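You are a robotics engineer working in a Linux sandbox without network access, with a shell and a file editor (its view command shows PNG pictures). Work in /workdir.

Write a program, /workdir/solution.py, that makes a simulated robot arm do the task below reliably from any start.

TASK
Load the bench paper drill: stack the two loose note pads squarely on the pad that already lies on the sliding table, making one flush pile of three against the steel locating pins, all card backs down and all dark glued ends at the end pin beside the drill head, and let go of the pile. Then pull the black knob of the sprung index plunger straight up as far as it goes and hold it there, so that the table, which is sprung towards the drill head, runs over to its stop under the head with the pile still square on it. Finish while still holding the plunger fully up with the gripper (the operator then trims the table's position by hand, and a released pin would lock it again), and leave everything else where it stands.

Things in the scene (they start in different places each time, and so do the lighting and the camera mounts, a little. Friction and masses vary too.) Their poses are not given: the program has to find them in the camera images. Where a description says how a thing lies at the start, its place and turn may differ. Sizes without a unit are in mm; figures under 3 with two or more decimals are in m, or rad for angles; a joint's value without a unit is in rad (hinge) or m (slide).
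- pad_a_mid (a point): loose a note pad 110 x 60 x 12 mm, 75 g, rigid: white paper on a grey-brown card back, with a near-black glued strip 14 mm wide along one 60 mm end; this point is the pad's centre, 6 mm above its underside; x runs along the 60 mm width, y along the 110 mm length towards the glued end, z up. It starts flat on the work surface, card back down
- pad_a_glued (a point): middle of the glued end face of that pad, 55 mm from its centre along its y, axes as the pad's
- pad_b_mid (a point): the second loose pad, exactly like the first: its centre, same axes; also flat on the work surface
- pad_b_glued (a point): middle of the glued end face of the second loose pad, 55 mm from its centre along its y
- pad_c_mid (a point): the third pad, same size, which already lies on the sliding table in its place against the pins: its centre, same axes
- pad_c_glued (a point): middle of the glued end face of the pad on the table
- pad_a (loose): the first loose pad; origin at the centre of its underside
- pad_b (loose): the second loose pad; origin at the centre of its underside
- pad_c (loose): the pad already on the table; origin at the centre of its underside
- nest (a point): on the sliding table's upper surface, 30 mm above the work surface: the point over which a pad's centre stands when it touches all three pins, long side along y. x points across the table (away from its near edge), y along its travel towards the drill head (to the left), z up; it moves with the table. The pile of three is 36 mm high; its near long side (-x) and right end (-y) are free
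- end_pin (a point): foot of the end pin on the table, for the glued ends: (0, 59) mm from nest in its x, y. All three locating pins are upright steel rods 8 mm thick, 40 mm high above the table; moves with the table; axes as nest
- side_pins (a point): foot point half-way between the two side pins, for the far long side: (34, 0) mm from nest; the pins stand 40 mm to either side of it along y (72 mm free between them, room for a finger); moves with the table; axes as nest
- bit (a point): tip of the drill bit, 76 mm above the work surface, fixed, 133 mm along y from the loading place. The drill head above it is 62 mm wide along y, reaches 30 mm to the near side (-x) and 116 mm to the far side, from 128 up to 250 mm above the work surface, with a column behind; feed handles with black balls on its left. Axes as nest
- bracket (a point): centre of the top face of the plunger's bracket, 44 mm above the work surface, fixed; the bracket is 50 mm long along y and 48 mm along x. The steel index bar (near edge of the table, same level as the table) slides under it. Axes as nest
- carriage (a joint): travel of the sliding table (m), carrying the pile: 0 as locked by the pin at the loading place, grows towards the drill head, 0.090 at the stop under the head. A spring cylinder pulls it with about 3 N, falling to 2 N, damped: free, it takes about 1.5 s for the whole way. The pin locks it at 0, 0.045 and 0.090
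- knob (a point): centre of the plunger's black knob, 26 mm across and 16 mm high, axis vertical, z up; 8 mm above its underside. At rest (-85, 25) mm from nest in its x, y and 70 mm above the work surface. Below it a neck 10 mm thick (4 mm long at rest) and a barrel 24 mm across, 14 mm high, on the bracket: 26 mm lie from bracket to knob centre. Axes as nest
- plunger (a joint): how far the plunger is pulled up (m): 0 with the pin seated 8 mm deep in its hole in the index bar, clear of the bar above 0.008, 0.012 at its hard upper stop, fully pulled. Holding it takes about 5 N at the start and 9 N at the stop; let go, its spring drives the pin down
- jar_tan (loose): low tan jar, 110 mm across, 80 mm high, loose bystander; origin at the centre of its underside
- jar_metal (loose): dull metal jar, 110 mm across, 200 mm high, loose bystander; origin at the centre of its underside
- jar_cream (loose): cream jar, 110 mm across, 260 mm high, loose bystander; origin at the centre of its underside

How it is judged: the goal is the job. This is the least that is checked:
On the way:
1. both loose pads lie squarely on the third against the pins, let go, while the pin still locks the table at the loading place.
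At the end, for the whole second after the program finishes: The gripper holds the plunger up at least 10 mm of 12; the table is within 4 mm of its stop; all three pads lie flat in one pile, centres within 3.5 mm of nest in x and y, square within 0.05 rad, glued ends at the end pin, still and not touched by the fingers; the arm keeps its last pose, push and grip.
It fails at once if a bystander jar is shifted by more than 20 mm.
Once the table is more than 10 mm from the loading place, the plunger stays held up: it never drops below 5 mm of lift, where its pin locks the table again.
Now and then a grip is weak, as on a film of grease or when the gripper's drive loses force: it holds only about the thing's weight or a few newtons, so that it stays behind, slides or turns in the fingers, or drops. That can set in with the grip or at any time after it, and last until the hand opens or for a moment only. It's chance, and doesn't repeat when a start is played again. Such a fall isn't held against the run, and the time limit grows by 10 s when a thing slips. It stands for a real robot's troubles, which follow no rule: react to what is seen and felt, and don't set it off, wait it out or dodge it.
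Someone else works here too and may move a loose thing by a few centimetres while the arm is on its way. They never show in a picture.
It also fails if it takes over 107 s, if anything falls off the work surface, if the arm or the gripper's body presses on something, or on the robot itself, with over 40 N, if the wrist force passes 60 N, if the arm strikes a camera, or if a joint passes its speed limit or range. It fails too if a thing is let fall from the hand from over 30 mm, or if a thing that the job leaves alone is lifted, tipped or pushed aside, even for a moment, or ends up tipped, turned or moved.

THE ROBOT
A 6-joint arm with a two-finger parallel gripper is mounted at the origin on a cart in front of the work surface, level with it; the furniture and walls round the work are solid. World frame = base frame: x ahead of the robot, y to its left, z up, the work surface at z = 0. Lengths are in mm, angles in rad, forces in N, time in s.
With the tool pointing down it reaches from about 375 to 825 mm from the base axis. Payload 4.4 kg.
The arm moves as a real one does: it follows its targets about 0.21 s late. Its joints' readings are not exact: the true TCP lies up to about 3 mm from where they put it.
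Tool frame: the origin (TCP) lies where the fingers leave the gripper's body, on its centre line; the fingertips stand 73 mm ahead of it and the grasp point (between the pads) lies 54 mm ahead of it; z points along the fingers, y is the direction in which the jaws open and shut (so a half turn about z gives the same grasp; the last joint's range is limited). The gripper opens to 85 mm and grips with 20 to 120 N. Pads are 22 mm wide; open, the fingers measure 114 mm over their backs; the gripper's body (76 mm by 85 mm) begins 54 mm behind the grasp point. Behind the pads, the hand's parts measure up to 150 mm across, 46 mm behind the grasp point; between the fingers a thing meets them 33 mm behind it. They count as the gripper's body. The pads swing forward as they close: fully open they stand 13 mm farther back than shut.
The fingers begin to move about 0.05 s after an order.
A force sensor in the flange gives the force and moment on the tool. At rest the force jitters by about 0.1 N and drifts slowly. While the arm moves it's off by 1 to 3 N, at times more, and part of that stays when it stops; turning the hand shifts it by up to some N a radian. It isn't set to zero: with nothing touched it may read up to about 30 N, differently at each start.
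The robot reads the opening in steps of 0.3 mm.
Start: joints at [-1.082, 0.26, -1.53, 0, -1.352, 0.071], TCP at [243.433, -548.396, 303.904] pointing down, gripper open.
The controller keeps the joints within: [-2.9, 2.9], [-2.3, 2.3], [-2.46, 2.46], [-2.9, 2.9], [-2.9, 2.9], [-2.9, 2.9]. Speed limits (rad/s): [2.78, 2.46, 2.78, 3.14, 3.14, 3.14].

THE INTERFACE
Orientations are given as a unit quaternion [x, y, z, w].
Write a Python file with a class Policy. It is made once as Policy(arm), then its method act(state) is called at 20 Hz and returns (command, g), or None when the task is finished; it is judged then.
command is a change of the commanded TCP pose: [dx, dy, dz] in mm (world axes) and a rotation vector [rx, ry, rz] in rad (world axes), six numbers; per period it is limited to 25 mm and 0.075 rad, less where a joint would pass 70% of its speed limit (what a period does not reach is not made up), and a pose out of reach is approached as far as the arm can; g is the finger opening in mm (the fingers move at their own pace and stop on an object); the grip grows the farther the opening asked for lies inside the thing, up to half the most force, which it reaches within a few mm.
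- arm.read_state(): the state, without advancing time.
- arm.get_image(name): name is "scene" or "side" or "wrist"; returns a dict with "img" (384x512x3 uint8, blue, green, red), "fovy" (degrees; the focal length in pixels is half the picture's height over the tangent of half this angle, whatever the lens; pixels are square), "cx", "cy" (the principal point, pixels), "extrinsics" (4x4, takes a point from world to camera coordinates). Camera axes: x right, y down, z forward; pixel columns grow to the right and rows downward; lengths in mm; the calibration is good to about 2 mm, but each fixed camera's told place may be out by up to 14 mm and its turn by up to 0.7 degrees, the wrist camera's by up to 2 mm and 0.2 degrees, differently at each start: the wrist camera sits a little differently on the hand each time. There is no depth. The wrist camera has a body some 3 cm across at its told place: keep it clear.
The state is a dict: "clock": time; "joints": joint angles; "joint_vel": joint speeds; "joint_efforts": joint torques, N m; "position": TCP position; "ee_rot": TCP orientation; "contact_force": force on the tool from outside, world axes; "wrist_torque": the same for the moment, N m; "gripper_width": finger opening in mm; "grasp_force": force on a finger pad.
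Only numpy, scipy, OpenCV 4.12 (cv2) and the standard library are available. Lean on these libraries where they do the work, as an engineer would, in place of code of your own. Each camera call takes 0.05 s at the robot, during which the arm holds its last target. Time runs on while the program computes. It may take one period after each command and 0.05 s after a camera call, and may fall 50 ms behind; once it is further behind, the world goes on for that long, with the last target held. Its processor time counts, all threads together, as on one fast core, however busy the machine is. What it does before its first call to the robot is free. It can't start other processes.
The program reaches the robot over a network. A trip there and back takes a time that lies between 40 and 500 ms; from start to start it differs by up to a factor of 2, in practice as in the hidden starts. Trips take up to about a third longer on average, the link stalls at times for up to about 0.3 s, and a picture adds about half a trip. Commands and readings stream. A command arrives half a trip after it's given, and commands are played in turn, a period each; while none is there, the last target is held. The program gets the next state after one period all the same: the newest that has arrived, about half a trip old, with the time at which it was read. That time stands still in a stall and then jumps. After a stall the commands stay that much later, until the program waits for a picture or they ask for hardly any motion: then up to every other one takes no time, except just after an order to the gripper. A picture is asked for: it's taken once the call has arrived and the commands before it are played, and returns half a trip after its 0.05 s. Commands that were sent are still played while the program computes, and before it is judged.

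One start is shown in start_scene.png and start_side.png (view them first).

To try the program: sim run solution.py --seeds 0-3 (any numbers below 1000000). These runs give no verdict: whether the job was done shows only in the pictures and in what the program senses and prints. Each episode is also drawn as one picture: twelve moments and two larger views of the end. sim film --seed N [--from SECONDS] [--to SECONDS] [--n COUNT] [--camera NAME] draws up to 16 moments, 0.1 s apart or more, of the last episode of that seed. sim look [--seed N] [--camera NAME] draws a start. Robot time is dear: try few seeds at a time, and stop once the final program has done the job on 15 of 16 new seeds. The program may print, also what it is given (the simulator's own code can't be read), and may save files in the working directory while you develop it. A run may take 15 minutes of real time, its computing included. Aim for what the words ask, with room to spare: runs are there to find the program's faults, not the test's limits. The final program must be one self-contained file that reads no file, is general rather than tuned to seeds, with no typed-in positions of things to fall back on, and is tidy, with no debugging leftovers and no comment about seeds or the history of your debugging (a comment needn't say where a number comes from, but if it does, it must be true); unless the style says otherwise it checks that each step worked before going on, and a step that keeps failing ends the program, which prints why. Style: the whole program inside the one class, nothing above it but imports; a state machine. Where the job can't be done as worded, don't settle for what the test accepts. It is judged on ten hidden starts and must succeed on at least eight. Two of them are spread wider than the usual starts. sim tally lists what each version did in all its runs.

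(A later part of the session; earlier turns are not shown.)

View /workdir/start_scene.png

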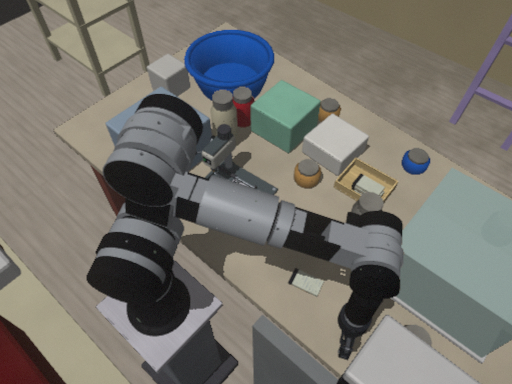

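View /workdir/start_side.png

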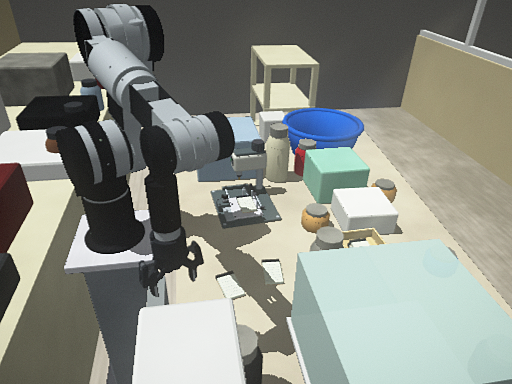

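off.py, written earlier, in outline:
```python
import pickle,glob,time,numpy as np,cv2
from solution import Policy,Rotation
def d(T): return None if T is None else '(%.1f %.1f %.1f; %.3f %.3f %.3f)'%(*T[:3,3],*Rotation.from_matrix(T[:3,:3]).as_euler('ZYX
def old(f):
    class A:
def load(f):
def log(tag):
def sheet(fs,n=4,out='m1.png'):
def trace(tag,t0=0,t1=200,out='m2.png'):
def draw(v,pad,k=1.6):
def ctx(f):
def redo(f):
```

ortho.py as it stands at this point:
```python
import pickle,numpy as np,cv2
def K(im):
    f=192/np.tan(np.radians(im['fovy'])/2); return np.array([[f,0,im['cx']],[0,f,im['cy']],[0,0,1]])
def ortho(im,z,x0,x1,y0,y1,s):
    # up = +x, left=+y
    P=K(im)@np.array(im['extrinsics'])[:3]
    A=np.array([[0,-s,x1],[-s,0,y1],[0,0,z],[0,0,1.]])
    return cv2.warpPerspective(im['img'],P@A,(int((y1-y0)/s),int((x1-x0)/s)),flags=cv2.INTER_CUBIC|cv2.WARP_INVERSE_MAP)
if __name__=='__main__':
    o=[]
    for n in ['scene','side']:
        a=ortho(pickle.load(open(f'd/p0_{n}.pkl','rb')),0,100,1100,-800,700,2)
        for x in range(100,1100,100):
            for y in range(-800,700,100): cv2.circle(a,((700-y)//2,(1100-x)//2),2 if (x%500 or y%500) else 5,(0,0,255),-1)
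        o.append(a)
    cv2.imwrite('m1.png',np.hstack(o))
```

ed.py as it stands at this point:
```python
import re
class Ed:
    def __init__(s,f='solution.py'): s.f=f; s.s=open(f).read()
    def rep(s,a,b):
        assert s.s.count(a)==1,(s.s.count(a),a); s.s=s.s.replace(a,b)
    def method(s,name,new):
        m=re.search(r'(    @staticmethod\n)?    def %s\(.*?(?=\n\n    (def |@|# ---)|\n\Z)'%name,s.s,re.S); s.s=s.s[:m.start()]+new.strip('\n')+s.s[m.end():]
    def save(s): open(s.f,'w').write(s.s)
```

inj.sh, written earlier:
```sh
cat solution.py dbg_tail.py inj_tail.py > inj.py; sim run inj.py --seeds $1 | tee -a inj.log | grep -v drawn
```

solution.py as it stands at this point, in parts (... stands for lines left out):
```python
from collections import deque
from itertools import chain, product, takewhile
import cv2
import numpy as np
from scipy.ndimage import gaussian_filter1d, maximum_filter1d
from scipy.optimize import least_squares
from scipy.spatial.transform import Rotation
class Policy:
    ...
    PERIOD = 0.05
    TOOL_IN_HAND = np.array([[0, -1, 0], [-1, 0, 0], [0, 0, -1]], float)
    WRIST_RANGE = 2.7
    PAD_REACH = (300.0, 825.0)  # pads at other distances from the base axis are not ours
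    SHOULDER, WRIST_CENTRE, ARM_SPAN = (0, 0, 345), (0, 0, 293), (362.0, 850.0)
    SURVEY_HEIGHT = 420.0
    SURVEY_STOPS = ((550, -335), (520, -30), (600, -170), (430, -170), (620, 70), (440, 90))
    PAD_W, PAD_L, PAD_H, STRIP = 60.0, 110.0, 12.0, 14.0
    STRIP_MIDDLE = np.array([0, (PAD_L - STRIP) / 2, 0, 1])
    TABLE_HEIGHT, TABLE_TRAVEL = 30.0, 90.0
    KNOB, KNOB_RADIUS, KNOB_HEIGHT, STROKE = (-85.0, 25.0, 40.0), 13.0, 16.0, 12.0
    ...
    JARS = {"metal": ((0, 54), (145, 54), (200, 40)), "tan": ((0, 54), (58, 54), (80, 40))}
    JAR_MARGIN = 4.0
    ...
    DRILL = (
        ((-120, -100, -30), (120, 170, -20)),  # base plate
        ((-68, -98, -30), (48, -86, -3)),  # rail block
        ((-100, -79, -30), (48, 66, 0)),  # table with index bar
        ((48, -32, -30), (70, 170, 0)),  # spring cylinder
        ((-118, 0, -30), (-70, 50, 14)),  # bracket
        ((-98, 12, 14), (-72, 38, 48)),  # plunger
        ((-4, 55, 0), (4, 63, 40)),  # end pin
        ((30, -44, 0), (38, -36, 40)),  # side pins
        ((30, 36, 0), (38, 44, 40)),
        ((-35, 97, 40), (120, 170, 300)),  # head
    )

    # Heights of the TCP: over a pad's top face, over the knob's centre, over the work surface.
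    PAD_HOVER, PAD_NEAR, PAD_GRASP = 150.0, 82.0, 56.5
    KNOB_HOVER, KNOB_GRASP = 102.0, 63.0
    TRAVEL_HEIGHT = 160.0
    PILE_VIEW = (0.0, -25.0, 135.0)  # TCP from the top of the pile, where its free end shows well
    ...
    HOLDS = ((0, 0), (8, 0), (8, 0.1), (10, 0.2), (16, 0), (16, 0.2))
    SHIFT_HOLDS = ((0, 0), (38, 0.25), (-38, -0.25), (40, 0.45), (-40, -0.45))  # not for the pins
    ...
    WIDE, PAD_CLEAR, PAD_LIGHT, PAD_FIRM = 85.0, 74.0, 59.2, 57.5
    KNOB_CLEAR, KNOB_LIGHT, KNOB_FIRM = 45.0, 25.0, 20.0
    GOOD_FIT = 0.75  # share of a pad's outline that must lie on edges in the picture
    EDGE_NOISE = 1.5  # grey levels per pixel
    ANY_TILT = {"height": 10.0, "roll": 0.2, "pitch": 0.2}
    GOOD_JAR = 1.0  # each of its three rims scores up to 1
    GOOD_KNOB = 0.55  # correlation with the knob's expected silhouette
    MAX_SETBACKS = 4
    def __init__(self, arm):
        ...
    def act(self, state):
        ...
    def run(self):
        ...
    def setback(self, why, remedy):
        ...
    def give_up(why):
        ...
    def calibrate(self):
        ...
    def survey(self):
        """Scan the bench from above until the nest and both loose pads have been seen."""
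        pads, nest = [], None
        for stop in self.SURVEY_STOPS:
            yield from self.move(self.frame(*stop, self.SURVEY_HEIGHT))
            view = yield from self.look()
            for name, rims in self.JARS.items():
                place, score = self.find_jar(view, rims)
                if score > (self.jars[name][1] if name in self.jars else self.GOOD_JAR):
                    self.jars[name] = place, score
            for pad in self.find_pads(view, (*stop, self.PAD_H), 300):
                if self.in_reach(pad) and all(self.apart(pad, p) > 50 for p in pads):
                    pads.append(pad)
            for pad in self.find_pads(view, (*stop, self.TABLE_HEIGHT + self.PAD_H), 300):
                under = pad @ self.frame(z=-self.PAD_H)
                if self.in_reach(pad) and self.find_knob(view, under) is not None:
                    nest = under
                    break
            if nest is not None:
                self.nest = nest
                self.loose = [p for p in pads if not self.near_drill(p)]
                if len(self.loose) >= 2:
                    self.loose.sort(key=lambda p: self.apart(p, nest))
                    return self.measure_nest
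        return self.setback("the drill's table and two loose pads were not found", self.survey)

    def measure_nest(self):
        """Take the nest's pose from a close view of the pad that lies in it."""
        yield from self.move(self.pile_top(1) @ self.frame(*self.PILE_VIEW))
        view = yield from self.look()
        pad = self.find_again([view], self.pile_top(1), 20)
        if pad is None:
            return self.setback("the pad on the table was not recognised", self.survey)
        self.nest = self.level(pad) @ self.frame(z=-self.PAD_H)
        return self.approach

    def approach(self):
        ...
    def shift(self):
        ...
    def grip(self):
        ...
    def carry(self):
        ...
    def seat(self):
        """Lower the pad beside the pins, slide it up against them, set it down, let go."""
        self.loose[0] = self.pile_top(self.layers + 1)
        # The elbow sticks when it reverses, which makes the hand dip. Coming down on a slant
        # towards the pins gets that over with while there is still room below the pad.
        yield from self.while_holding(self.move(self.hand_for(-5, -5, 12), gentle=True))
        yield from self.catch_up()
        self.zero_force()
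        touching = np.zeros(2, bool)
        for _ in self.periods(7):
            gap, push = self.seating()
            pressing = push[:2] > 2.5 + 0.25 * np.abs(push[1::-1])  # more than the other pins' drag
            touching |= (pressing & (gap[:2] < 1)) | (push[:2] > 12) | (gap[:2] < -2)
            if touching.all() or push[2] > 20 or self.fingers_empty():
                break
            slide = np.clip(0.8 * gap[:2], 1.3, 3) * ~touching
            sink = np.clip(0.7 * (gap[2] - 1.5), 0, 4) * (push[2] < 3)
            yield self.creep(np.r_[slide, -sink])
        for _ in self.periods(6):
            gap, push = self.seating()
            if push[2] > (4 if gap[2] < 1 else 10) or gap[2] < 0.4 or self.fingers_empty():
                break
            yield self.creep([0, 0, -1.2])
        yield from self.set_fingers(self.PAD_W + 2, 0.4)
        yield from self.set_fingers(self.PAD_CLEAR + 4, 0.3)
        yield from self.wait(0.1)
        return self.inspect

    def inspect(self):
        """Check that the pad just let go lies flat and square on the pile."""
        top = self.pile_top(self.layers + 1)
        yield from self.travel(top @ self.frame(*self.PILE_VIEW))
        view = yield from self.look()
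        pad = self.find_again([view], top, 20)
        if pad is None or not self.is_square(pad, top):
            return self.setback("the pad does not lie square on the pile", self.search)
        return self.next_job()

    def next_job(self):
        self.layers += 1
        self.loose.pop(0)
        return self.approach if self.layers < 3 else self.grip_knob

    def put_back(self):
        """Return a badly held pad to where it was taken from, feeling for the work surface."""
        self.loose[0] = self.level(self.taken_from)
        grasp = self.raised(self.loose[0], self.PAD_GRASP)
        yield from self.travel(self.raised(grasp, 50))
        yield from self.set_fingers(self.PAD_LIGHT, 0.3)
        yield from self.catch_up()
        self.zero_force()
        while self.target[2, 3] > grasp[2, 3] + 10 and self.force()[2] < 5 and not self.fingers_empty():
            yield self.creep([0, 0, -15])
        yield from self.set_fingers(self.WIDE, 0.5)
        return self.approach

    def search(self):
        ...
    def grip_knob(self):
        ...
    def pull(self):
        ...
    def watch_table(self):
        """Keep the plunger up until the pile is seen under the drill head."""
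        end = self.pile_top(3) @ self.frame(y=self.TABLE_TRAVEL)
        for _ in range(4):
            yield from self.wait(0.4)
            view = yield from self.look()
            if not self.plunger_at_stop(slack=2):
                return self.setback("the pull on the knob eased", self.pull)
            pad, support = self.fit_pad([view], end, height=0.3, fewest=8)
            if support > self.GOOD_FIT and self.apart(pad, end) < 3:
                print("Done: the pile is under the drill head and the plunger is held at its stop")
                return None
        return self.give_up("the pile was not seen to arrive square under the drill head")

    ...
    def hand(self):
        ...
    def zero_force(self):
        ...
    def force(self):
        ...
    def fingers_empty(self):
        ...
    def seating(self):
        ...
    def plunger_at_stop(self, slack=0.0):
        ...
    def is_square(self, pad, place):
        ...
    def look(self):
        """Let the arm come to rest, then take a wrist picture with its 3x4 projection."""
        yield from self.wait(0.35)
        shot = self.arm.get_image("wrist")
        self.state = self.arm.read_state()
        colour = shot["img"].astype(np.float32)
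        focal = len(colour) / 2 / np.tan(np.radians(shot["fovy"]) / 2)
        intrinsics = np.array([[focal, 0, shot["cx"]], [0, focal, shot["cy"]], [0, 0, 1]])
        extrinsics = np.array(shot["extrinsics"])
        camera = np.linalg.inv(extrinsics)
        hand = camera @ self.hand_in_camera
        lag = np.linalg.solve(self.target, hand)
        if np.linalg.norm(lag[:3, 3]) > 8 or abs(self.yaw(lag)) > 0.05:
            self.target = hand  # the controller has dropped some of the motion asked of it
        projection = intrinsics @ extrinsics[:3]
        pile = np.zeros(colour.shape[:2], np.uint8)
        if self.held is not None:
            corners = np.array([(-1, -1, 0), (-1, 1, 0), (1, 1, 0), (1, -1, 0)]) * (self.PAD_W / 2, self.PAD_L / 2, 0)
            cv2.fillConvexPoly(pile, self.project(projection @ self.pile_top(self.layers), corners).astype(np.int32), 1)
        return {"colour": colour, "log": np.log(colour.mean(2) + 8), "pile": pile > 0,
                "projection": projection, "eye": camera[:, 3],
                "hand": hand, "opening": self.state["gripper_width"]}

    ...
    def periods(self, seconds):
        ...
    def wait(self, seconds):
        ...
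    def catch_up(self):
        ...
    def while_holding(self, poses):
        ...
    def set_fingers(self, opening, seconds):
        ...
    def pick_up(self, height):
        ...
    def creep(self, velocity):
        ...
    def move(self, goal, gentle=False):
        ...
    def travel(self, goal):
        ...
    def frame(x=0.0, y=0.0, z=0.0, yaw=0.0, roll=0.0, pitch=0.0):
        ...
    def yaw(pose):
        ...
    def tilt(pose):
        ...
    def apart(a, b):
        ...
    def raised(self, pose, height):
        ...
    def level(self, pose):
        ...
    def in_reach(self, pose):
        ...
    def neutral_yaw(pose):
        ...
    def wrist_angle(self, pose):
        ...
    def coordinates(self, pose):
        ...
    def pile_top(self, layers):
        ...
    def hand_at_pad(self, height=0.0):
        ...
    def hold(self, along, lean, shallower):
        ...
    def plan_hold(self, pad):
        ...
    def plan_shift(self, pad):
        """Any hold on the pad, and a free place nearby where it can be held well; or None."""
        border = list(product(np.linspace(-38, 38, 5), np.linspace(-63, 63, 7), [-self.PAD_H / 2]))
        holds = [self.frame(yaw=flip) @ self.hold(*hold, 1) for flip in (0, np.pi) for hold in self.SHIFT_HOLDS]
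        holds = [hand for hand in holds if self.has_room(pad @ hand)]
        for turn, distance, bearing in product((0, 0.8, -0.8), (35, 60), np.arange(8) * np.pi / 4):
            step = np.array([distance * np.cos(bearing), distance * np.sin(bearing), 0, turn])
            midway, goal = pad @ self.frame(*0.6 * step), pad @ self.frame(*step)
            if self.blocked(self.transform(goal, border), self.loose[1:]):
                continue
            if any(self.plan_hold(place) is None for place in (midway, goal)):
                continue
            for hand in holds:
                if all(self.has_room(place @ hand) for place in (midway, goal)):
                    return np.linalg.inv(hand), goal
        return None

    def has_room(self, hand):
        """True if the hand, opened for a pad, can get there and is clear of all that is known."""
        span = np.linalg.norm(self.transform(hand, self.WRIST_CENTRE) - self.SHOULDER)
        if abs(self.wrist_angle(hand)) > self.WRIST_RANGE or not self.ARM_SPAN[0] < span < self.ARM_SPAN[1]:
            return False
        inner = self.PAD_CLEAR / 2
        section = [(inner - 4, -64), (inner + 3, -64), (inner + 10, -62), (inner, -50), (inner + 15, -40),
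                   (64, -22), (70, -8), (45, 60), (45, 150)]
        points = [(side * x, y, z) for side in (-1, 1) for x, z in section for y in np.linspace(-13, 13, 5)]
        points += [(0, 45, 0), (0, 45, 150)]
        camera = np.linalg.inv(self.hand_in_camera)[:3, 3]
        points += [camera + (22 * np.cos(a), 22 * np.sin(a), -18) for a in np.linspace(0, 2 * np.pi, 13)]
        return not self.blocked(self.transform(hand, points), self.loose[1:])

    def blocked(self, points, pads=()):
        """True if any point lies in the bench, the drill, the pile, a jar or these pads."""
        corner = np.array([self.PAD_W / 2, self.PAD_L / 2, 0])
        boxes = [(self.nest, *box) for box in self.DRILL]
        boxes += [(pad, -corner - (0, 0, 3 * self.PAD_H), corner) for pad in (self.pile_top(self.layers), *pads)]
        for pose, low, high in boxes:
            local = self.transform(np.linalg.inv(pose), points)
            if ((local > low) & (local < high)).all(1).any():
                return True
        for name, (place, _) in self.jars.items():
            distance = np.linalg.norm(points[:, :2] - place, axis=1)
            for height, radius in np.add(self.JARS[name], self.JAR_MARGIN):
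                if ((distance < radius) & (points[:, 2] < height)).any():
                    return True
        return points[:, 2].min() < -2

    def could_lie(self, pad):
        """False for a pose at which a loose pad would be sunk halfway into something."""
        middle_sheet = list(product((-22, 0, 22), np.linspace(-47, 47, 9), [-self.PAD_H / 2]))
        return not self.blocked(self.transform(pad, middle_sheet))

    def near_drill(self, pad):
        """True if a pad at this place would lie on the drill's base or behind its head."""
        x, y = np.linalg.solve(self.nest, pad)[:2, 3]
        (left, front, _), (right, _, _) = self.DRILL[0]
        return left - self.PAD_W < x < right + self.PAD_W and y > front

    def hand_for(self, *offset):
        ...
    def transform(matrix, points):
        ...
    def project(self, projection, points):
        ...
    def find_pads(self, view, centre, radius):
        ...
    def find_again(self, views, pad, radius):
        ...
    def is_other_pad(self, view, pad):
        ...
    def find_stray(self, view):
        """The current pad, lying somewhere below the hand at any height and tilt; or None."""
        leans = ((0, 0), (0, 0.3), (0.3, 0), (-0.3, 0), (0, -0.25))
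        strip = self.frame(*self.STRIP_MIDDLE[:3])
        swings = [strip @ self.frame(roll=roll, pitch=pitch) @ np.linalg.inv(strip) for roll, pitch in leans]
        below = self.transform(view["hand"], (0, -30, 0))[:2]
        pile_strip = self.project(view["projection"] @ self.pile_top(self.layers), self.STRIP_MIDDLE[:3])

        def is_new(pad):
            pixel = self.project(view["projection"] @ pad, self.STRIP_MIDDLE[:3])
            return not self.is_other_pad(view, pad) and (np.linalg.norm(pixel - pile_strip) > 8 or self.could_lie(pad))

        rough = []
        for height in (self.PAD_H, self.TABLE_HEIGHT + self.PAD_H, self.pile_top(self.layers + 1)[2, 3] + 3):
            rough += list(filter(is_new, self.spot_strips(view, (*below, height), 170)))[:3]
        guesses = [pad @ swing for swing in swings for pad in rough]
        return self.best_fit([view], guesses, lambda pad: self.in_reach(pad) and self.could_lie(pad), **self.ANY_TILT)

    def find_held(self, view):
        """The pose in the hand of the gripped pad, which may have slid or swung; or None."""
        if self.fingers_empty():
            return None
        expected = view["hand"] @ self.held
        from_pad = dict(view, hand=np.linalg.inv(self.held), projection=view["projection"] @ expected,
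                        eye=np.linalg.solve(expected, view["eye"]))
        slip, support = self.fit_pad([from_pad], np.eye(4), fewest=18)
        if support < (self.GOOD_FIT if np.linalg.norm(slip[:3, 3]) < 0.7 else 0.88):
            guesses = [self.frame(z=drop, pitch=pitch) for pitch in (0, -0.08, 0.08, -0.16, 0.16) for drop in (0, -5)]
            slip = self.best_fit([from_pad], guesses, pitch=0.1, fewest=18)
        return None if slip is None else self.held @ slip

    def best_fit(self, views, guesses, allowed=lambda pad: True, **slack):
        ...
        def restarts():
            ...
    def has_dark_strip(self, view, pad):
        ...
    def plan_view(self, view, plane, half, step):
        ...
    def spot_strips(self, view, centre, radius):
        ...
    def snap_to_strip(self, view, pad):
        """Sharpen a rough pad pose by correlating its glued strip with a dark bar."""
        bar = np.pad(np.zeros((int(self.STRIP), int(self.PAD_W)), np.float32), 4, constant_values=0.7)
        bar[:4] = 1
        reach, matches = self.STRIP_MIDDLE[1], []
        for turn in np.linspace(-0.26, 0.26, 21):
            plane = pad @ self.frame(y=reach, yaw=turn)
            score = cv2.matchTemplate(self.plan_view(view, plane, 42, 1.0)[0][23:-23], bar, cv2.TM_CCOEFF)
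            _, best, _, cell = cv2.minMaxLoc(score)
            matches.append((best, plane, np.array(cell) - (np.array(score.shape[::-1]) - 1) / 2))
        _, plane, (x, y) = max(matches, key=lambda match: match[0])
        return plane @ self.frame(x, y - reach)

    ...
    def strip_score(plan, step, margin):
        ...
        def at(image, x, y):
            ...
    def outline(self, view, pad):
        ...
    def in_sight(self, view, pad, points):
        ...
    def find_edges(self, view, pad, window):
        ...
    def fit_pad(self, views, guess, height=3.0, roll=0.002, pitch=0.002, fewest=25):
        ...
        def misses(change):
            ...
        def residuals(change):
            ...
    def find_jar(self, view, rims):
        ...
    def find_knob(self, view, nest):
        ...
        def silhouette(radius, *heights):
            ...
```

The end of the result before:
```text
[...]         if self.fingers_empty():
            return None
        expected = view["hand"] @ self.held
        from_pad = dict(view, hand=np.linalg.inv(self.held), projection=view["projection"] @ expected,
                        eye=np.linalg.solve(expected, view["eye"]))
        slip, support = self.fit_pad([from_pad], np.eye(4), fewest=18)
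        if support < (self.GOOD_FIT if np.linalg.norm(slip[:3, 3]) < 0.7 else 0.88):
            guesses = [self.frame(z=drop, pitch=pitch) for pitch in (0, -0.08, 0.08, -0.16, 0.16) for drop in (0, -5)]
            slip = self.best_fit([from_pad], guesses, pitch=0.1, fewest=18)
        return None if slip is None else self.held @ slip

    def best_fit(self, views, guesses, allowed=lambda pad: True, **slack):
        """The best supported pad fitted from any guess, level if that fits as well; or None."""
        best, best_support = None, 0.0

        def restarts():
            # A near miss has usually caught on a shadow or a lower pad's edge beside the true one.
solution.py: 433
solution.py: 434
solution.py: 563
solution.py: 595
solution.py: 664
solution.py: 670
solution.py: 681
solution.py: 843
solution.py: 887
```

```bash
cd /workdir; python3 - <<'E'
from off import *
from ortho import K
o=[]
def plane(im,O,U,V,w=720,h=640,s=.6):
    A=np.eye(4)[:,:3].copy(); A[:3,0]=np.array(U)*s; A[:3,1]=-np.array(V)*s; A[:3,2]=np.array(O)-A[:3,0]*w/2-A[:3,1]*h/2; A[3]=0,0,1
    a=cv2.warpPerspective(im['img'],K(im)@np.array(im['extrinsics'])[:3]@A,(w,h),flags=cv2.INTER_CUBIC|cv2.WARP_INVERSE_MAP); a=(255*(a/255)**.7).astype(np.uint8)
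    for x in range(-200,201,50):
      for y in range(-200,201,50): cv2.circle(a,(int(w/2+x/s),int(h/2+y/s)),2 if x or y else 5,(0,0,255),-1)
    return a
N=P.frame(570,-1.3,0,-.196); L=lambda n:pickle.load(open(f'd/p1_4021_{n}.pkl','rb'))
o.append(plane(L(0),P.transform(N,(85,133,250)),N[:3,0],(0,0,1)))
st=L(0)['st']; W=st['position']+[0,0,293]; q=st['joints'][0]
o.append(plane(L(0),W,(-np.sin(q),np.cos(q),0),(0,0,1)))
o.append(plane(pickle.load(open('d/p0_scene.pkl','rb')),W,(np.cos(q),np.sin(q),0),(-np.sin(q),np.cos(q),0)))
cv2.imwrite('m1.png',np.hstack(o))
E
```

View /workdir/m1.png

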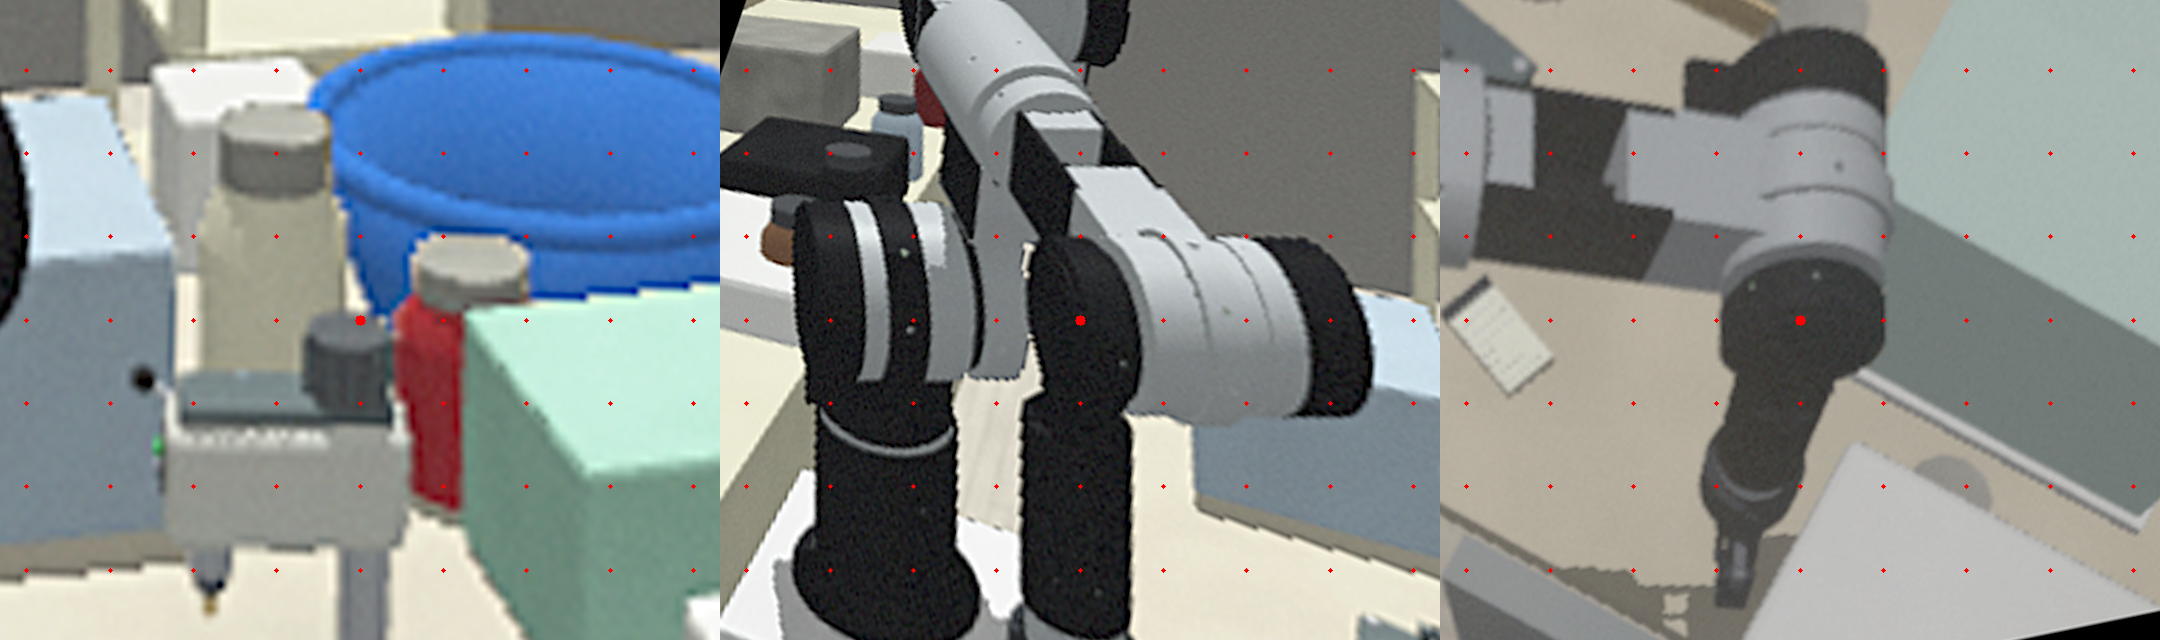

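```bash
cd /workdir; python3 - <<'E'
from ed import Ed
e=Ed()
e.rep("(120, 170, 300)),  # head","(120, 170, 265)),  # head")
e.method('has_room','''
    def has_room(self, hand):
        """True if the hand, opened for a pad, can get there and is clear of all that is known."""
        shortest, longest = self.ARM_SPAN
        span = np.linalg.norm(self.transform(hand, self.WRIST_CENTRE) - self.SHOULDER)
        return (shortest < span < longest and abs(self.wrist_angle(hand)) < self.WRIST_RANGE
                and not self.blocked(self.hand_points(hand), self.loose[1:]))

    def hand_points(self, hand):
        """Points on the outside of the fingers, the gripper, the camera and the arm's wrist."""
        inner = self.PAD_CLEAR / 2
        section = [(inner - 4, -64), (inner + 3, -64), (inner + 10, -62), (inner, -50), (inner + 15, -40),
                   (64, -22), (70, -8), (45, 60), (45, 150)]
        points = [(side * x, y, z) for side in (-1, 1) for x, z in section for y in np.linspace(-13, 13, 5)]
        points += [(0, y, z) for y in (-45, 45) for z in (0, 75, 150, 225)]
        camera = np.linalg.inv(self.hand_in_camera)[:3, 3]
        points += [camera + (22 * np.cos(a), 22 * np.sin(a), -18) for a in np.linspace(0, 2 * np.pi, 13)]
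        # The wrist's drive housing sticks out to the left of the forearm, square to the tool.
        underside = self.transform(hand, self.WRIST_CENTRE) - 55 * hand[:3, 2]
        outwards = underside * (1, 1, 0) / np.linalg.norm(underside[:2])
        left = np.cross(hand[:3, 2], outwards)
        housing = [underside + a * left + b * outwards for a in range(-30, 181, 30) for b in (-40, 0, 40)]
        return np.r_[self.transform(hand, points), housing]
''')
e.rep('''        pile = np.zeros(colour.shape[:2], np.uint8)
        if self.held is not None:
            corners = np.array([(-1, -1, 0), (-1, 1, 0), (1, 1, 0), (1, -1, 0)]) * (self.PAD_W / 2, self.PAD_L / 2, 0)
            cv2.fillConvexPoly(pile, self.project(projection @ self.pile_top(self.layers), corners).astype(np.int32), 1)
''','''        pile = np.zeros(colour.shape[:2], np.uint8)
        if self.held is not None:  # from the first grip on, a pad may be seen against the pile
            w, l = self.PAD_W / 2, self.PAD_L / 2
            corners = [(-w, -l, 0), (-w, l, 0), (w, l, 0), (w, -l, 0)]
            pixels = self.project(projection @ self.pile_top(self.layers), corners)
            cv2.fillConvexPoly(pile, pixels.astype(np.int32), 1)
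''')
e.rep('''        holds = [self.frame(yaw=flip) @ self.hold(*hold, 1) for flip in (0, np.pi) for hold in self.SHIFT_HOLDS]
''','''        holds = [self.frame(yaw=flip) @ self.hold(along, lean, 0)
                 for flip in (0, np.pi) for along, lean in self.SHIFT_HOLDS]
''')
e.rep('''        boxes += [(pad, -corner - (0, 0, 3 * self.PAD_H), corner) for pad in (self.pile_top(self.layers), *pads)]
''','''        boxes += [(pad, -corner - (0, 0, 3 * self.PAD_H), corner)
                  for pad in (self.pile_top(self.layers), *pads)]
''')
e.rep('''            return not self.is_other_pad(view, pad) and (np.linalg.norm(pixel - pile_strip) > 8 or self.could_lie(pad))
''','''            is_pile = np.linalg.norm(pixel - pile_strip) < 8 and not self.could_lie(pad)
            return not is_pile and not self.is_other_pad(view, pad)
''')
e.rep("lambda pad: self.in_reach(pad) and self.could_lie(pad), **","self.could_lie, **")
e.rep('''"""False for a pose at which a loose pad would be sunk halfway into something."""''','''"""False for a pose at which a loose pad would be out of reach or sunk into something."""''')
e.rep("return not self.blocked(self.transform(pad, middle_sheet))","return self.in_reach(pad) and not self.blocked(self.transform(pad, middle_sheet))")
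e.rep('''pitch=pitch) for pitch in (0, -0.08''','''pitch=pitch)
                       for pitch in (0, -0.08''')
e.rep('''        _, plane, (x, y) = max''','''        _, plane, (x, y) = max''')
e.rep('''        return self.next_job()

    def next_job(self):
''','')
e.rep('''        yield from self.set_fingers(self.PAD_LIGHT, 0.3)
        yield from self.catch_up()''','''        yield from self.catch_up()''')
e.rep("self.force()[2] < 5 and not","self.force()[2] < 10 and not")
e.rep('''        if len(self.loose) >= 2:''','''        if len(self.loose) >= 2:''')
e.rep('''            return self.setback("the pad on the table was not recognised", self.survey)
''','''            yield from self.move(self.raised(self.target, self.SURVEY_HEIGHT - self.target[2, 3]))
            return self.setback("the pad on the table was not recognised", self.survey)
''')
e.save()
E
awk 'length>110{print FNR": "$0}' solution.py; bash inj.sh 12
```

```text
855:             beyond, before = (np.interp(across + shift, across, nearby, 0, 0) for shift in (face[i], -face[i]))
899:             plan = cv2.GaussianBlur(self.plan_view(view, self.frame(*centre, height), 340, step)[0], (0, 0), 0.8)
seed 12: ran (78.95 s, 3.98 s of it while the program computed)
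  peaks (forces smoothed over 0.04 s; joint_speed as a share of its limit): {'wrist_N': 31.2, 'joint_speed': 0.36}
  printed:
    TAG r/3456
    0.0 calibrate | 
    0.5 survey | #0 #1 knob [-84.75  27.25] metal [ 719.16 -415.44] 1.4 tan [791.99 -61.34] 1.5 nest (585.0 -0.6 30.0; -0.134 0.000 0.000) ['(655.1 -224.2 12.0; -0.315 0.000 0.000)', '(498.5 -292.1 12.0; 0.401 0.000 0.000)']
    8.1 measure_nest | #2 q0.99/1 
    12.6 approach | #3 q1.00/1 15.1 s: there is no room for a good hold on the pad; trying again
    (653.7 -223.5 12.6; -0.316 0.000 0.000)
    15.1 shift | 
    23.0 approach | #4 q0.99/1 #5 q0.99/1 (638.8 -193.2 12.7; -0.320 0.000 0.000)
    27.2 grip | #6 held (-0.1 0.6 -57.6; -0.001 0.000 0.001) gf 44
    31.3 carry | #7 held (-0.1 0.5 -57.3; -0.000 -0.000 0.002) gf 44
    34.5 seat | gap,push [-1.08 -1.61  1.  ] [11.14  9.07  5.3 ] 
    42.1 inspect | #8 q1.00/1 off (0.8 0.9 0.0; 0.000 0.000 0.000) 
    44.5 approach | #9 q0.99/1 #10 q1.00/1 (497.9 -293.2 13.2; 0.403 0.000 0.000)
    49.2 grip | #11 held (-0.1 0.6 -58.1; -0.003 -0.000 0.002) gf 43
    53.3 carry | #12 held (-0.2 0.5 -58.0; -0.004 -0.000 0.003) gf 43
    56.9 seat | gap,push [-1.02 -1.58  0.96] [9.72 8.01 4.74] 
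    64.1 inspect | #13 q1.00/1 off (1.0 1.0 0.0; -0.000 0.000 0.000) 
    66.4 grip_knob | #14 knob [-84.5  26. ] 
    72.0 pull | lift 12.5 [ -0.6    0.78 -13.83]
    76.0 watch_table | #15 (-0.2 89.2 36.0; -0.001 0.000 0.000) q1.00 Done: the pile is under the drill head and the plunger is held at its stop
    lift 12.7 [  4.74   1.35 -31.24]
1 run
```

```bash
cd /workdir; python3 - <<'E'
from ed import Ed
e=Ed()
e.rep("nearby, 0, 0) for shift in","nearby, 0, 0)\n                              for shift in")
e.rep('''            plan = cv2.GaussianBlur(self.plan_view(view, self.frame(*centre, height), 340, step)[0], (0, 0), 0.8)
''','''            plan, _ = self.plan_view(view, self.frame(*centre, height), 340, step)
            plan = cv2.GaussianBlur(plan, (0, 0), 0.8)
''')
e.rep("left - self.PAD_W < x < right + self.PAD_W and","left - self.PAD_W / 2 < x < right + self.PAD_W / 2 and")
e.rep('''        self.layers += 1
''','''        self.layers += 1
        print(f"Layer {self.layers} lies square, {self.apart(pad, top):.1f} mm off the bottom pad")
''')
e.rep('''                print("Done: the pile is under the drill head and the plunger is held at its stop")
''','''                print(f"Done: the pile has run {self.apart(pad, self.nest):.0f} mm to the drill head "
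                      f"and the plunger is held at its stop with {-self.force()[2]:.0f} N")
''')
e.save()
E
python3 -c "import solution"; md5sum solution.py; sim run solution.py --seeds 100-107 | tee final.log
```

```text
db0d9f383731df53e2bcbfe2109e9bfb  solution.py
seed 100: ran (66.18 s, 3.72 s of it while the program computed)
  peaks (forces smoothed over 0.04 s; joint_speed as a share of its limit): {'wrist_N': 24.14, 'joint_speed': 0.3}
  printed:
    Layer 2 lies square, 0.7 mm off the bottom pad
    Layer 3 lies square, 0.6 mm off the bottom pad
    Done: the pile has run 89 mm to the drill head and the plunger is held at its stop with 23 N
seed 101: ran (70.99 s, 3.82 s of it while the program computed)
  peaks (forces smoothed over 0.04 s; joint_speed as a share of its limit): {'wrist_N': 24.04, 'joint_speed': 0.36}
  printed:
    Layer 2 lies square, 1.1 mm off the bottom pad
    Layer 3 lies square, 1.0 mm off the bottom pad
    Done: the pile has run 89 mm to the drill head and the plunger is held at its stop with 22 N
seed 102: ran (68.73 s, 4.3 s of it while the program computed)
  peaks (forces smoothed over 0.04 s; joint_speed as a share of its limit): {'wrist_N': 24.64, 'joint_speed': 0.32}; upsets: ['pad_a was moved 26 mm at 13.6 s']
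  printed:
    Layer 2 lies square, 1.0 mm off the bottom pad
    Layer 3 lies square, 1.0 mm off the bottom pad
    Done: the pile has run 89 mm to the drill head and the plunger is held at its stop with 21 N
seed 103: ran (70.78 s, 3.98 s of it while the program computed)
  peaks (forces smoothed over 0.04 s; joint_speed as a share of its limit): {'wrist_N': 22.84, 'joint_speed': 0.38}; upsets: ['pad_a was moved 18 mm at 11.5 s']
  printed:
    Layer 2 lies square, 1.1 mm off the bottom pad
    Layer 3 lies square, 1.2 mm off the bottom pad
    Done: the pile has run 89 mm to the drill head and the plunger is held at its stop with 20 N
seed 104: ran (67.8 s, 3.73 s of it while the program computed)
  peaks (forces smoothed over 0.04 s; joint_speed as a share of its limit): {'wrist_N': 23.09, 'joint_speed': 0.41}
  printed:
    Layer 2 lies square, 1.1 mm off the bottom pad
    Layer 3 lies square, 1.1 mm off the bottom pad
    Done: the pile has run 89 mm to the drill head and the plunger is held at its stop with 20 N
seed 105: ran (70.09 s, 4.28 s of it while the program computed)
  peaks (forces smoothed over 0.04 s; joint_speed as a share of its limit): {'wrist_N': 28.49, 'joint_speed': 0.34}; upsets: ['pad_a was moved 29 mm at 13.2 s']
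  printed:
    Layer 2 lies square, 1.3 mm off the bottom pad
    Layer 3 lies square, 1.1 mm off the bottom pad
    Done: the pile has run 89 mm to the drill head and the plunger is held at its stop with 28 N
seed 106: ran (70.1 s, 3.73 s of it while the program computed)
  peaks (forces smoothed over 0.04 s; joint_speed as a share of its limit): {'wrist_N': 24.32, 'joint_speed': 0.3}
  printed:
    Layer 2 lies square, 1.0 mm off the bottom pad
    Layer 3 lies square, 0.9 mm off the bottom pad
    Done: the pile has run 89 mm to the drill head and the plunger is held at its stop with 23 N
seed 107: ran (68.94 s, 4.17 s of it while the program computed)
  peaks (forces smoothed over 0.04 s; joint_speed as a share of its limit): {'wrist_N': 40.99, 'joint_speed': 0.29}
  printed:
    Layer 2 lies square, 1.4 mm off the bottom pad
    Layer 3 lies square, 1.4 mm off the bottom pad
    Done: the pile has run 90 mm to the drill head and the plunger is held at its stop with 40 N
seed 100 drawn, picture: /workdir/pics/film_44_100.png
seed 101 drawn, picture: /workdir/pics/film_44_101.png
seed 102 drawn, picture: /workdir/pics/film_44_102.png
seed 103 drawn, picture: /workdir/pics/film_44_103.png
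seed 104 drawn, picture: /workdir/pics/film_44_104.png
seed 105 drawn, picture: /workdir/pics/film_44_105.png
seed 106 drawn, picture: /workdir/pics/film_44_106.png
seed 107 drawn, picture: /workdir/pics/film_44_107.png
8 run
```

```bash
cd /workdir; sim run solution.py --seeds 108-115 | tee -a final.log | grep -v drawn; python3 - <<'E'
import cv2,numpy as np,re
o=[cv2.putText(cv2.resize(cv2.imread(f)[675:],(660,248),interpolation=cv2.INTER_AREA),s,(140,25),0,.8,(0,0,255),2) for s,f in re.findall(r'seed (\d+) drawn, picture: (\S+)',open('final.log').read())]
while len(o)%3:o.append(o[0]*0)
cv2.imwrite('m1.png',np.vstack([np.hstack(o[i:i+3]) for i in range(0,len(o),3)]))
E
```

View /workdir/m1.png

```text
seed 108: ran (67.48 s, 3.97 s of it while the program computed)
  peaks (forces smoothed over 0.04 s; joint_speed as a share of its limit): {'wrist_N': 23.15, 'joint_speed': 0.3}; upsets: ['pad_a was moved 27 mm at 12.9 s']
  printed:
    Layer 2 lies square, 1.4 mm off the bottom pad
    Layer 3 lies square, 1.5 mm off the bottom pad
    Done: the pile has run 89 mm to the drill head and the plunger is held at its stop with 20 N
seed 109: ran (71.89 s, 3.95 s of it while the program computed)
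  peaks (forces smoothed over 0.04 s; joint_speed as a share of its limit): {'wrist_N': 30.93, 'joint_speed': 0.3}
  printed:
    Layer 2 lies square, 1.3 mm off the bottom pad
    Layer 3 lies square, 1.2 mm off the bottom pad
    Done: the pile has run 89 mm to the drill head and the plunger is held at its stop with 29 N
seed 110: ran (71.66 s, 5.03 s of it while the program computed)
  peaks (forces smoothed over 0.04 s; joint_speed as a share of its limit): {'wrist_N': 40.02, 'joint_speed': 0.3}
  printed:
    Layer 2 lies square, 1.1 mm off the bottom pad
    Layer 3 lies square, 1.2 mm off the bottom pad
    Done: the pile has run 89 mm to the drill head and the plunger is held at its stop with 40 N
seed 111: ran (69.55 s, 3.65 s of it while the program computed)
  peaks (forces smoothed over 0.04 s; joint_speed as a share of its limit): {'wrist_N': 34.1, 'joint_speed': 0.3}
  printed:
    Layer 2 lies square, 1.3 mm off the bottom pad
    Layer 3 lies square, 1.3 mm off the bottom pad
    Done: the pile has run 90 mm to the drill head and the plunger is held at its stop with 34 N
seed 112: ran (67.09 s, 3.78 s of it while the program computed)
  peaks (forces smoothed over 0.04 s; joint_speed as a share of its limit): {'wrist_N': 22.69, 'joint_speed': 0.36}
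  printed:
    Layer 2 lies square, 1.4 mm off the bottom pad
    Layer 3 lies square, 1.3 mm off the bottom pad
    Done: the pile has run 90 mm to the drill head and the plunger is held at its stop with 21 N
seed 113: ran (66.45 s, 3.49 s of it while the program computed)
  peaks (forces smoothed over 0.04 s; joint_speed as a share of its limit): {'wrist_N': 22.63, 'joint_speed': 0.43}
  printed:
    Layer 2 lies square, 0.8 mm off the bottom pad
    Layer 3 lies square, 0.8 mm off the bottom pad
    Done: the pile has run 88 mm to the drill head and the plunger is held at its stop with 21 N
seed 114: ran (68.97 s, 3.75 s of it while the program computed)
  peaks (forces smoothed over 0.04 s; joint_speed as a share of its limit): {'wrist_N': 26.9, 'joint_speed': 0.32}
  printed:
    Layer 2 lies square, 1.0 mm off the bottom pad
    Layer 3 lies square, 0.9 mm off the bottom pad
    Done: the pile has run 89 mm to the drill head and the plunger is held at its stop with 27 N
seed 115: ran (70.2 s, 3.72 s of it while the program computed)
  peaks (forces smoothed over 0.04 s; joint_speed as a share of its limit): {'wrist_N': 25.3, 'joint_speed': 0.3}
  printed:
    Layer 2 lies square, 1.5 mm off the bottom pad
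    Layer 3 lies square, 1.7 mm off the bottom pad
    Done: the pile has run 89 mm to the drill head and the plunger is held at its stop with 23 N
8 run
```

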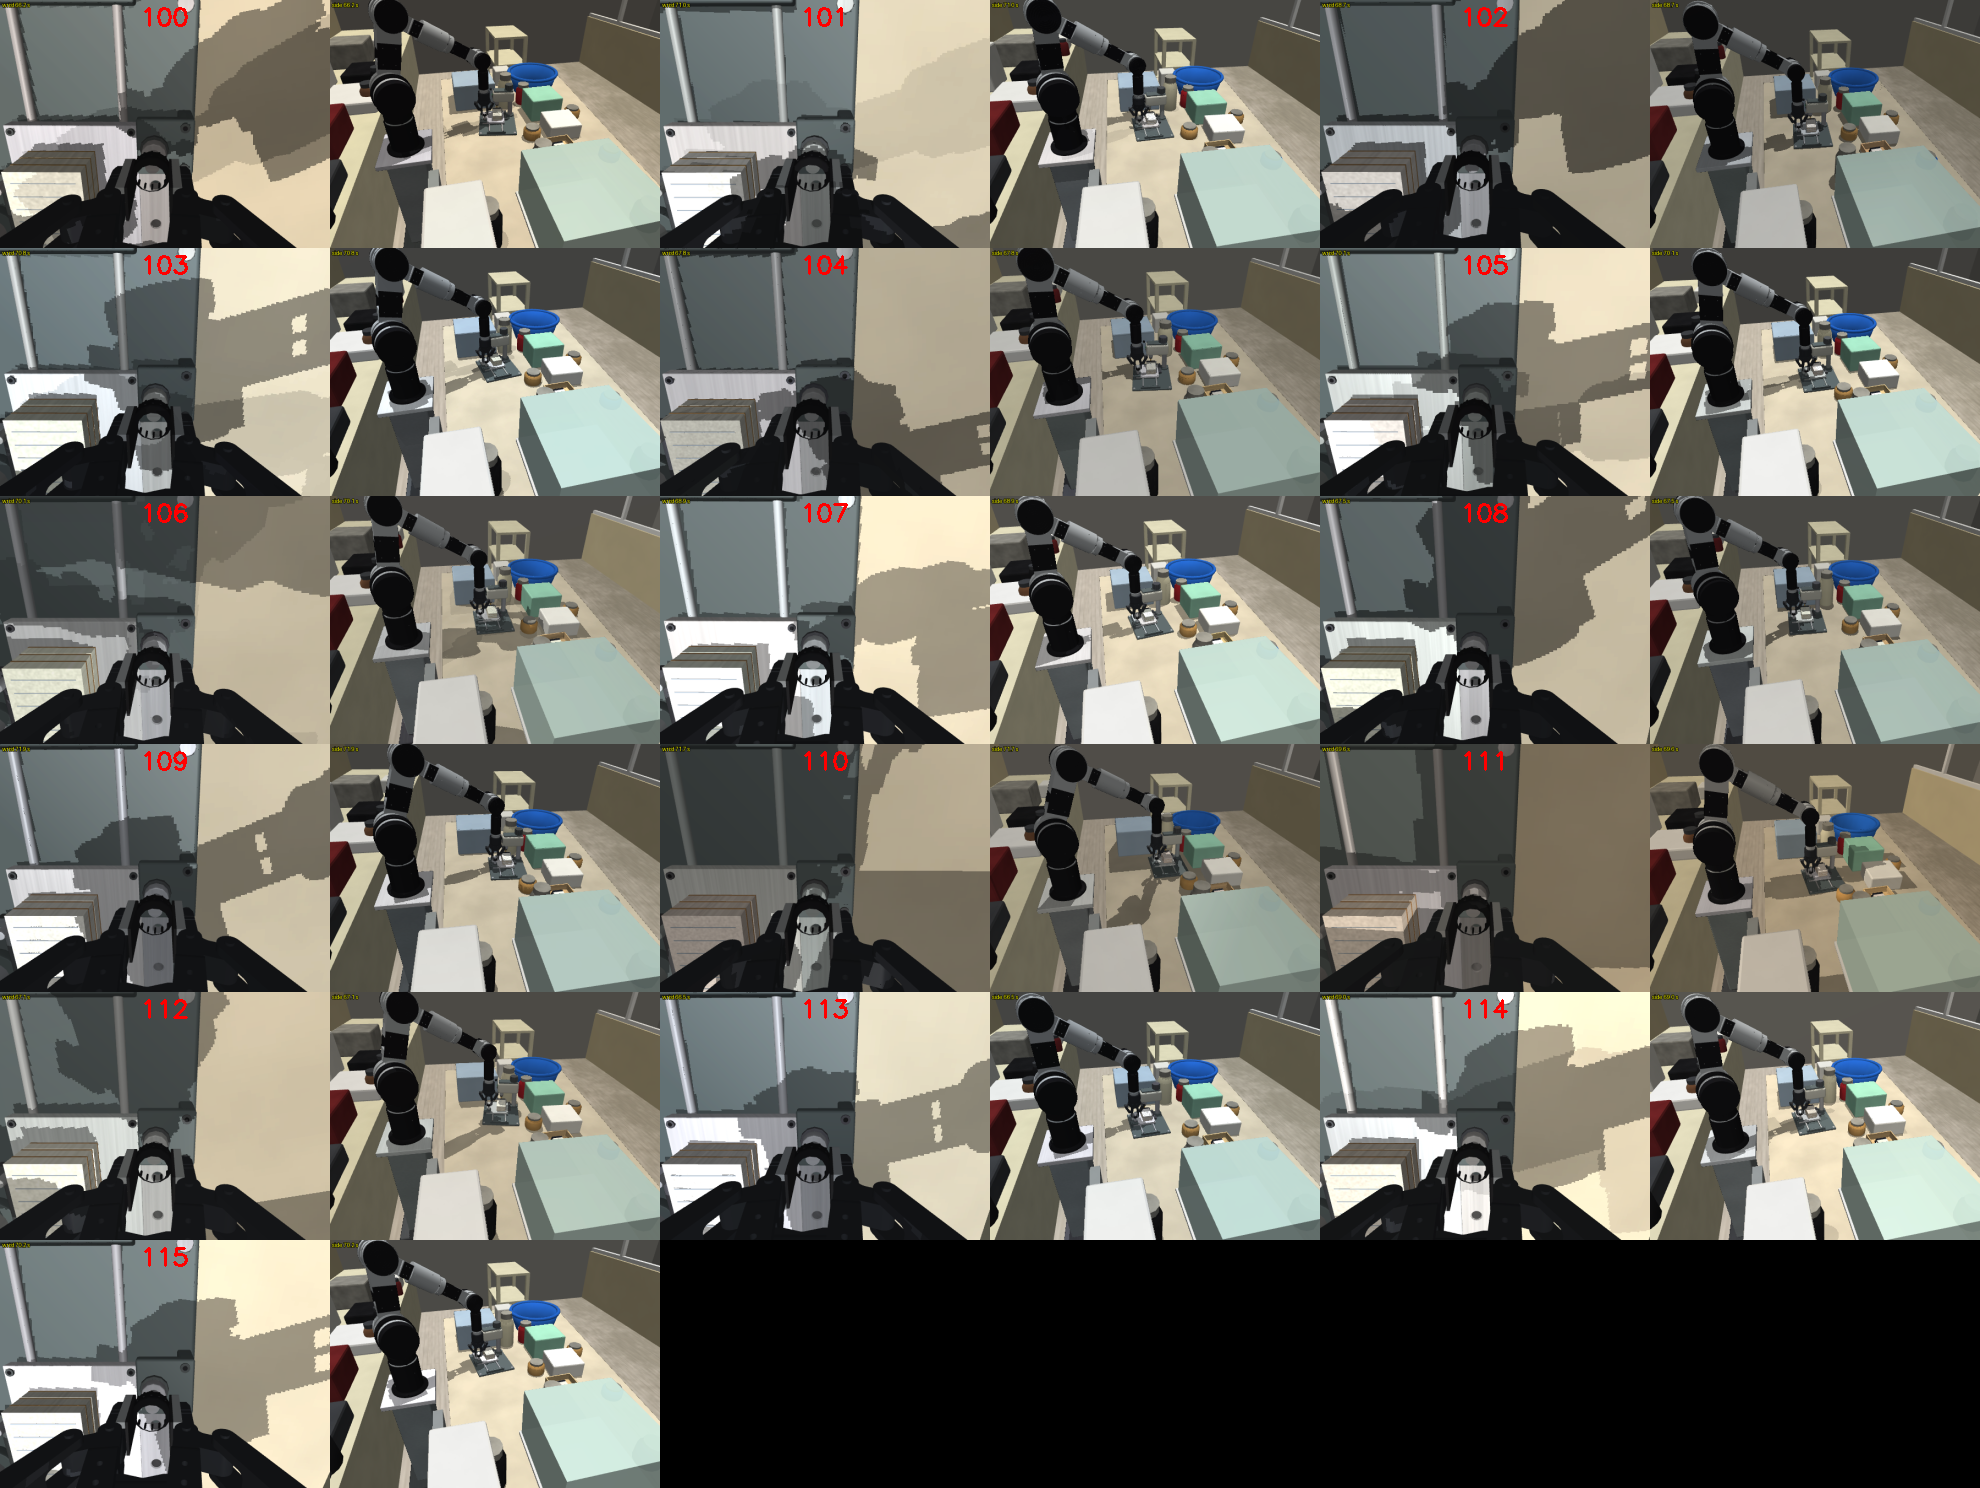

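```bash
cd /workdir; md5sum solution.py; grep -nEi 'seed|pickle|open\(|debug' solution.py; grep -nE '^[^ ]' solution.py; sim tally; for f in runs.log inj.log final.log; do echo $f $(grep -cE '^seed [0-9]+:' $f) runs $(grep -c 'Done:' $f) done $(grep -c 'was moved' $f) moved; done
```

```text
db0d9f383731df53e2bcbfe2109e9bfb  solution.py
1:from collections import deque
2:from itertools import chain, product, takewhile
4:import cv2
5:import numpy as np
6:from scipy.ndimage import gaussian_filter1d, maximum_filter1d
7:from scipy.optimize import least_squares
8:from scipy.spatial.transform import Rotation
11:class Policy:
versions 1-6: 10 runs
version 7, dbg.py: 4 runs, on seeds 3-6; peak wrist force 25 N, highest fall 0 mm, largest shift of a thing to be left alone 0 mm
version 8, dbg.py: 6 runs, on seeds 7-12; peak wrist force 51 N, highest fall 0 mm, largest shift of a thing to be left alone 0 mm
version 9, dbg.py: 2 runs, on seeds 9-10; peak wrist force 23 N, highest fall 0 mm, largest shift of a thing to be left alone 0 mm
version 10, inj.py: 4 runs, on seeds 7-10; peak wrist force 24 N, highest fall 67 mm, largest shift of a thing to be left alone 0 mm
version 11, inj.py: 1 runs, on seeds 13; peak wrist force 24 N, highest fall 0 mm, largest shift of a thing to be left alone 0 mm
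version 12, dbg.py: 4 runs, on seeds 14-17; peak wrist force 32 N, highest fall 2 mm, largest shift of a thing to be left alone 1 mm
version 13, dbg.py: 1 runs, on seeds 17; peak wrist force 24 N, highest fall 0 mm, largest shift of a thing to be left alone 0 mm
version 14, inj.py: 1 runs, on seeds 18; peak wrist force 22 N, highest fall 3 mm, largest shift of a thing to be left alone 0 mm
version 15, inj.py: 1 runs, on seeds 18; peak wrist force 22 N, highest fall 1 mm, largest shift of a thing to be left alone 0 mm
version 16, inj.py: 1 runs, on seeds 12; peak wrist force 7 N, highest fall 0 mm, largest shift of a thing to be left alone 0 mm
version 17, inj.py: 1 runs, on seeds 12; peak wrist force 31 N, highest fall 1 mm, largest shift of a thing to be left alone 0 mm
version 18, solution.py as it stands: 16 runs, on seeds 100-115; peak wrist force 41 N, highest fall 0 mm, largest shift of a thing to be left alone 0 mm
runs.log 22 runs 18 done 5 moved
inj.log 9 runs 7 done 5 moved
final.log 16 runs 16 done 4 moved
```

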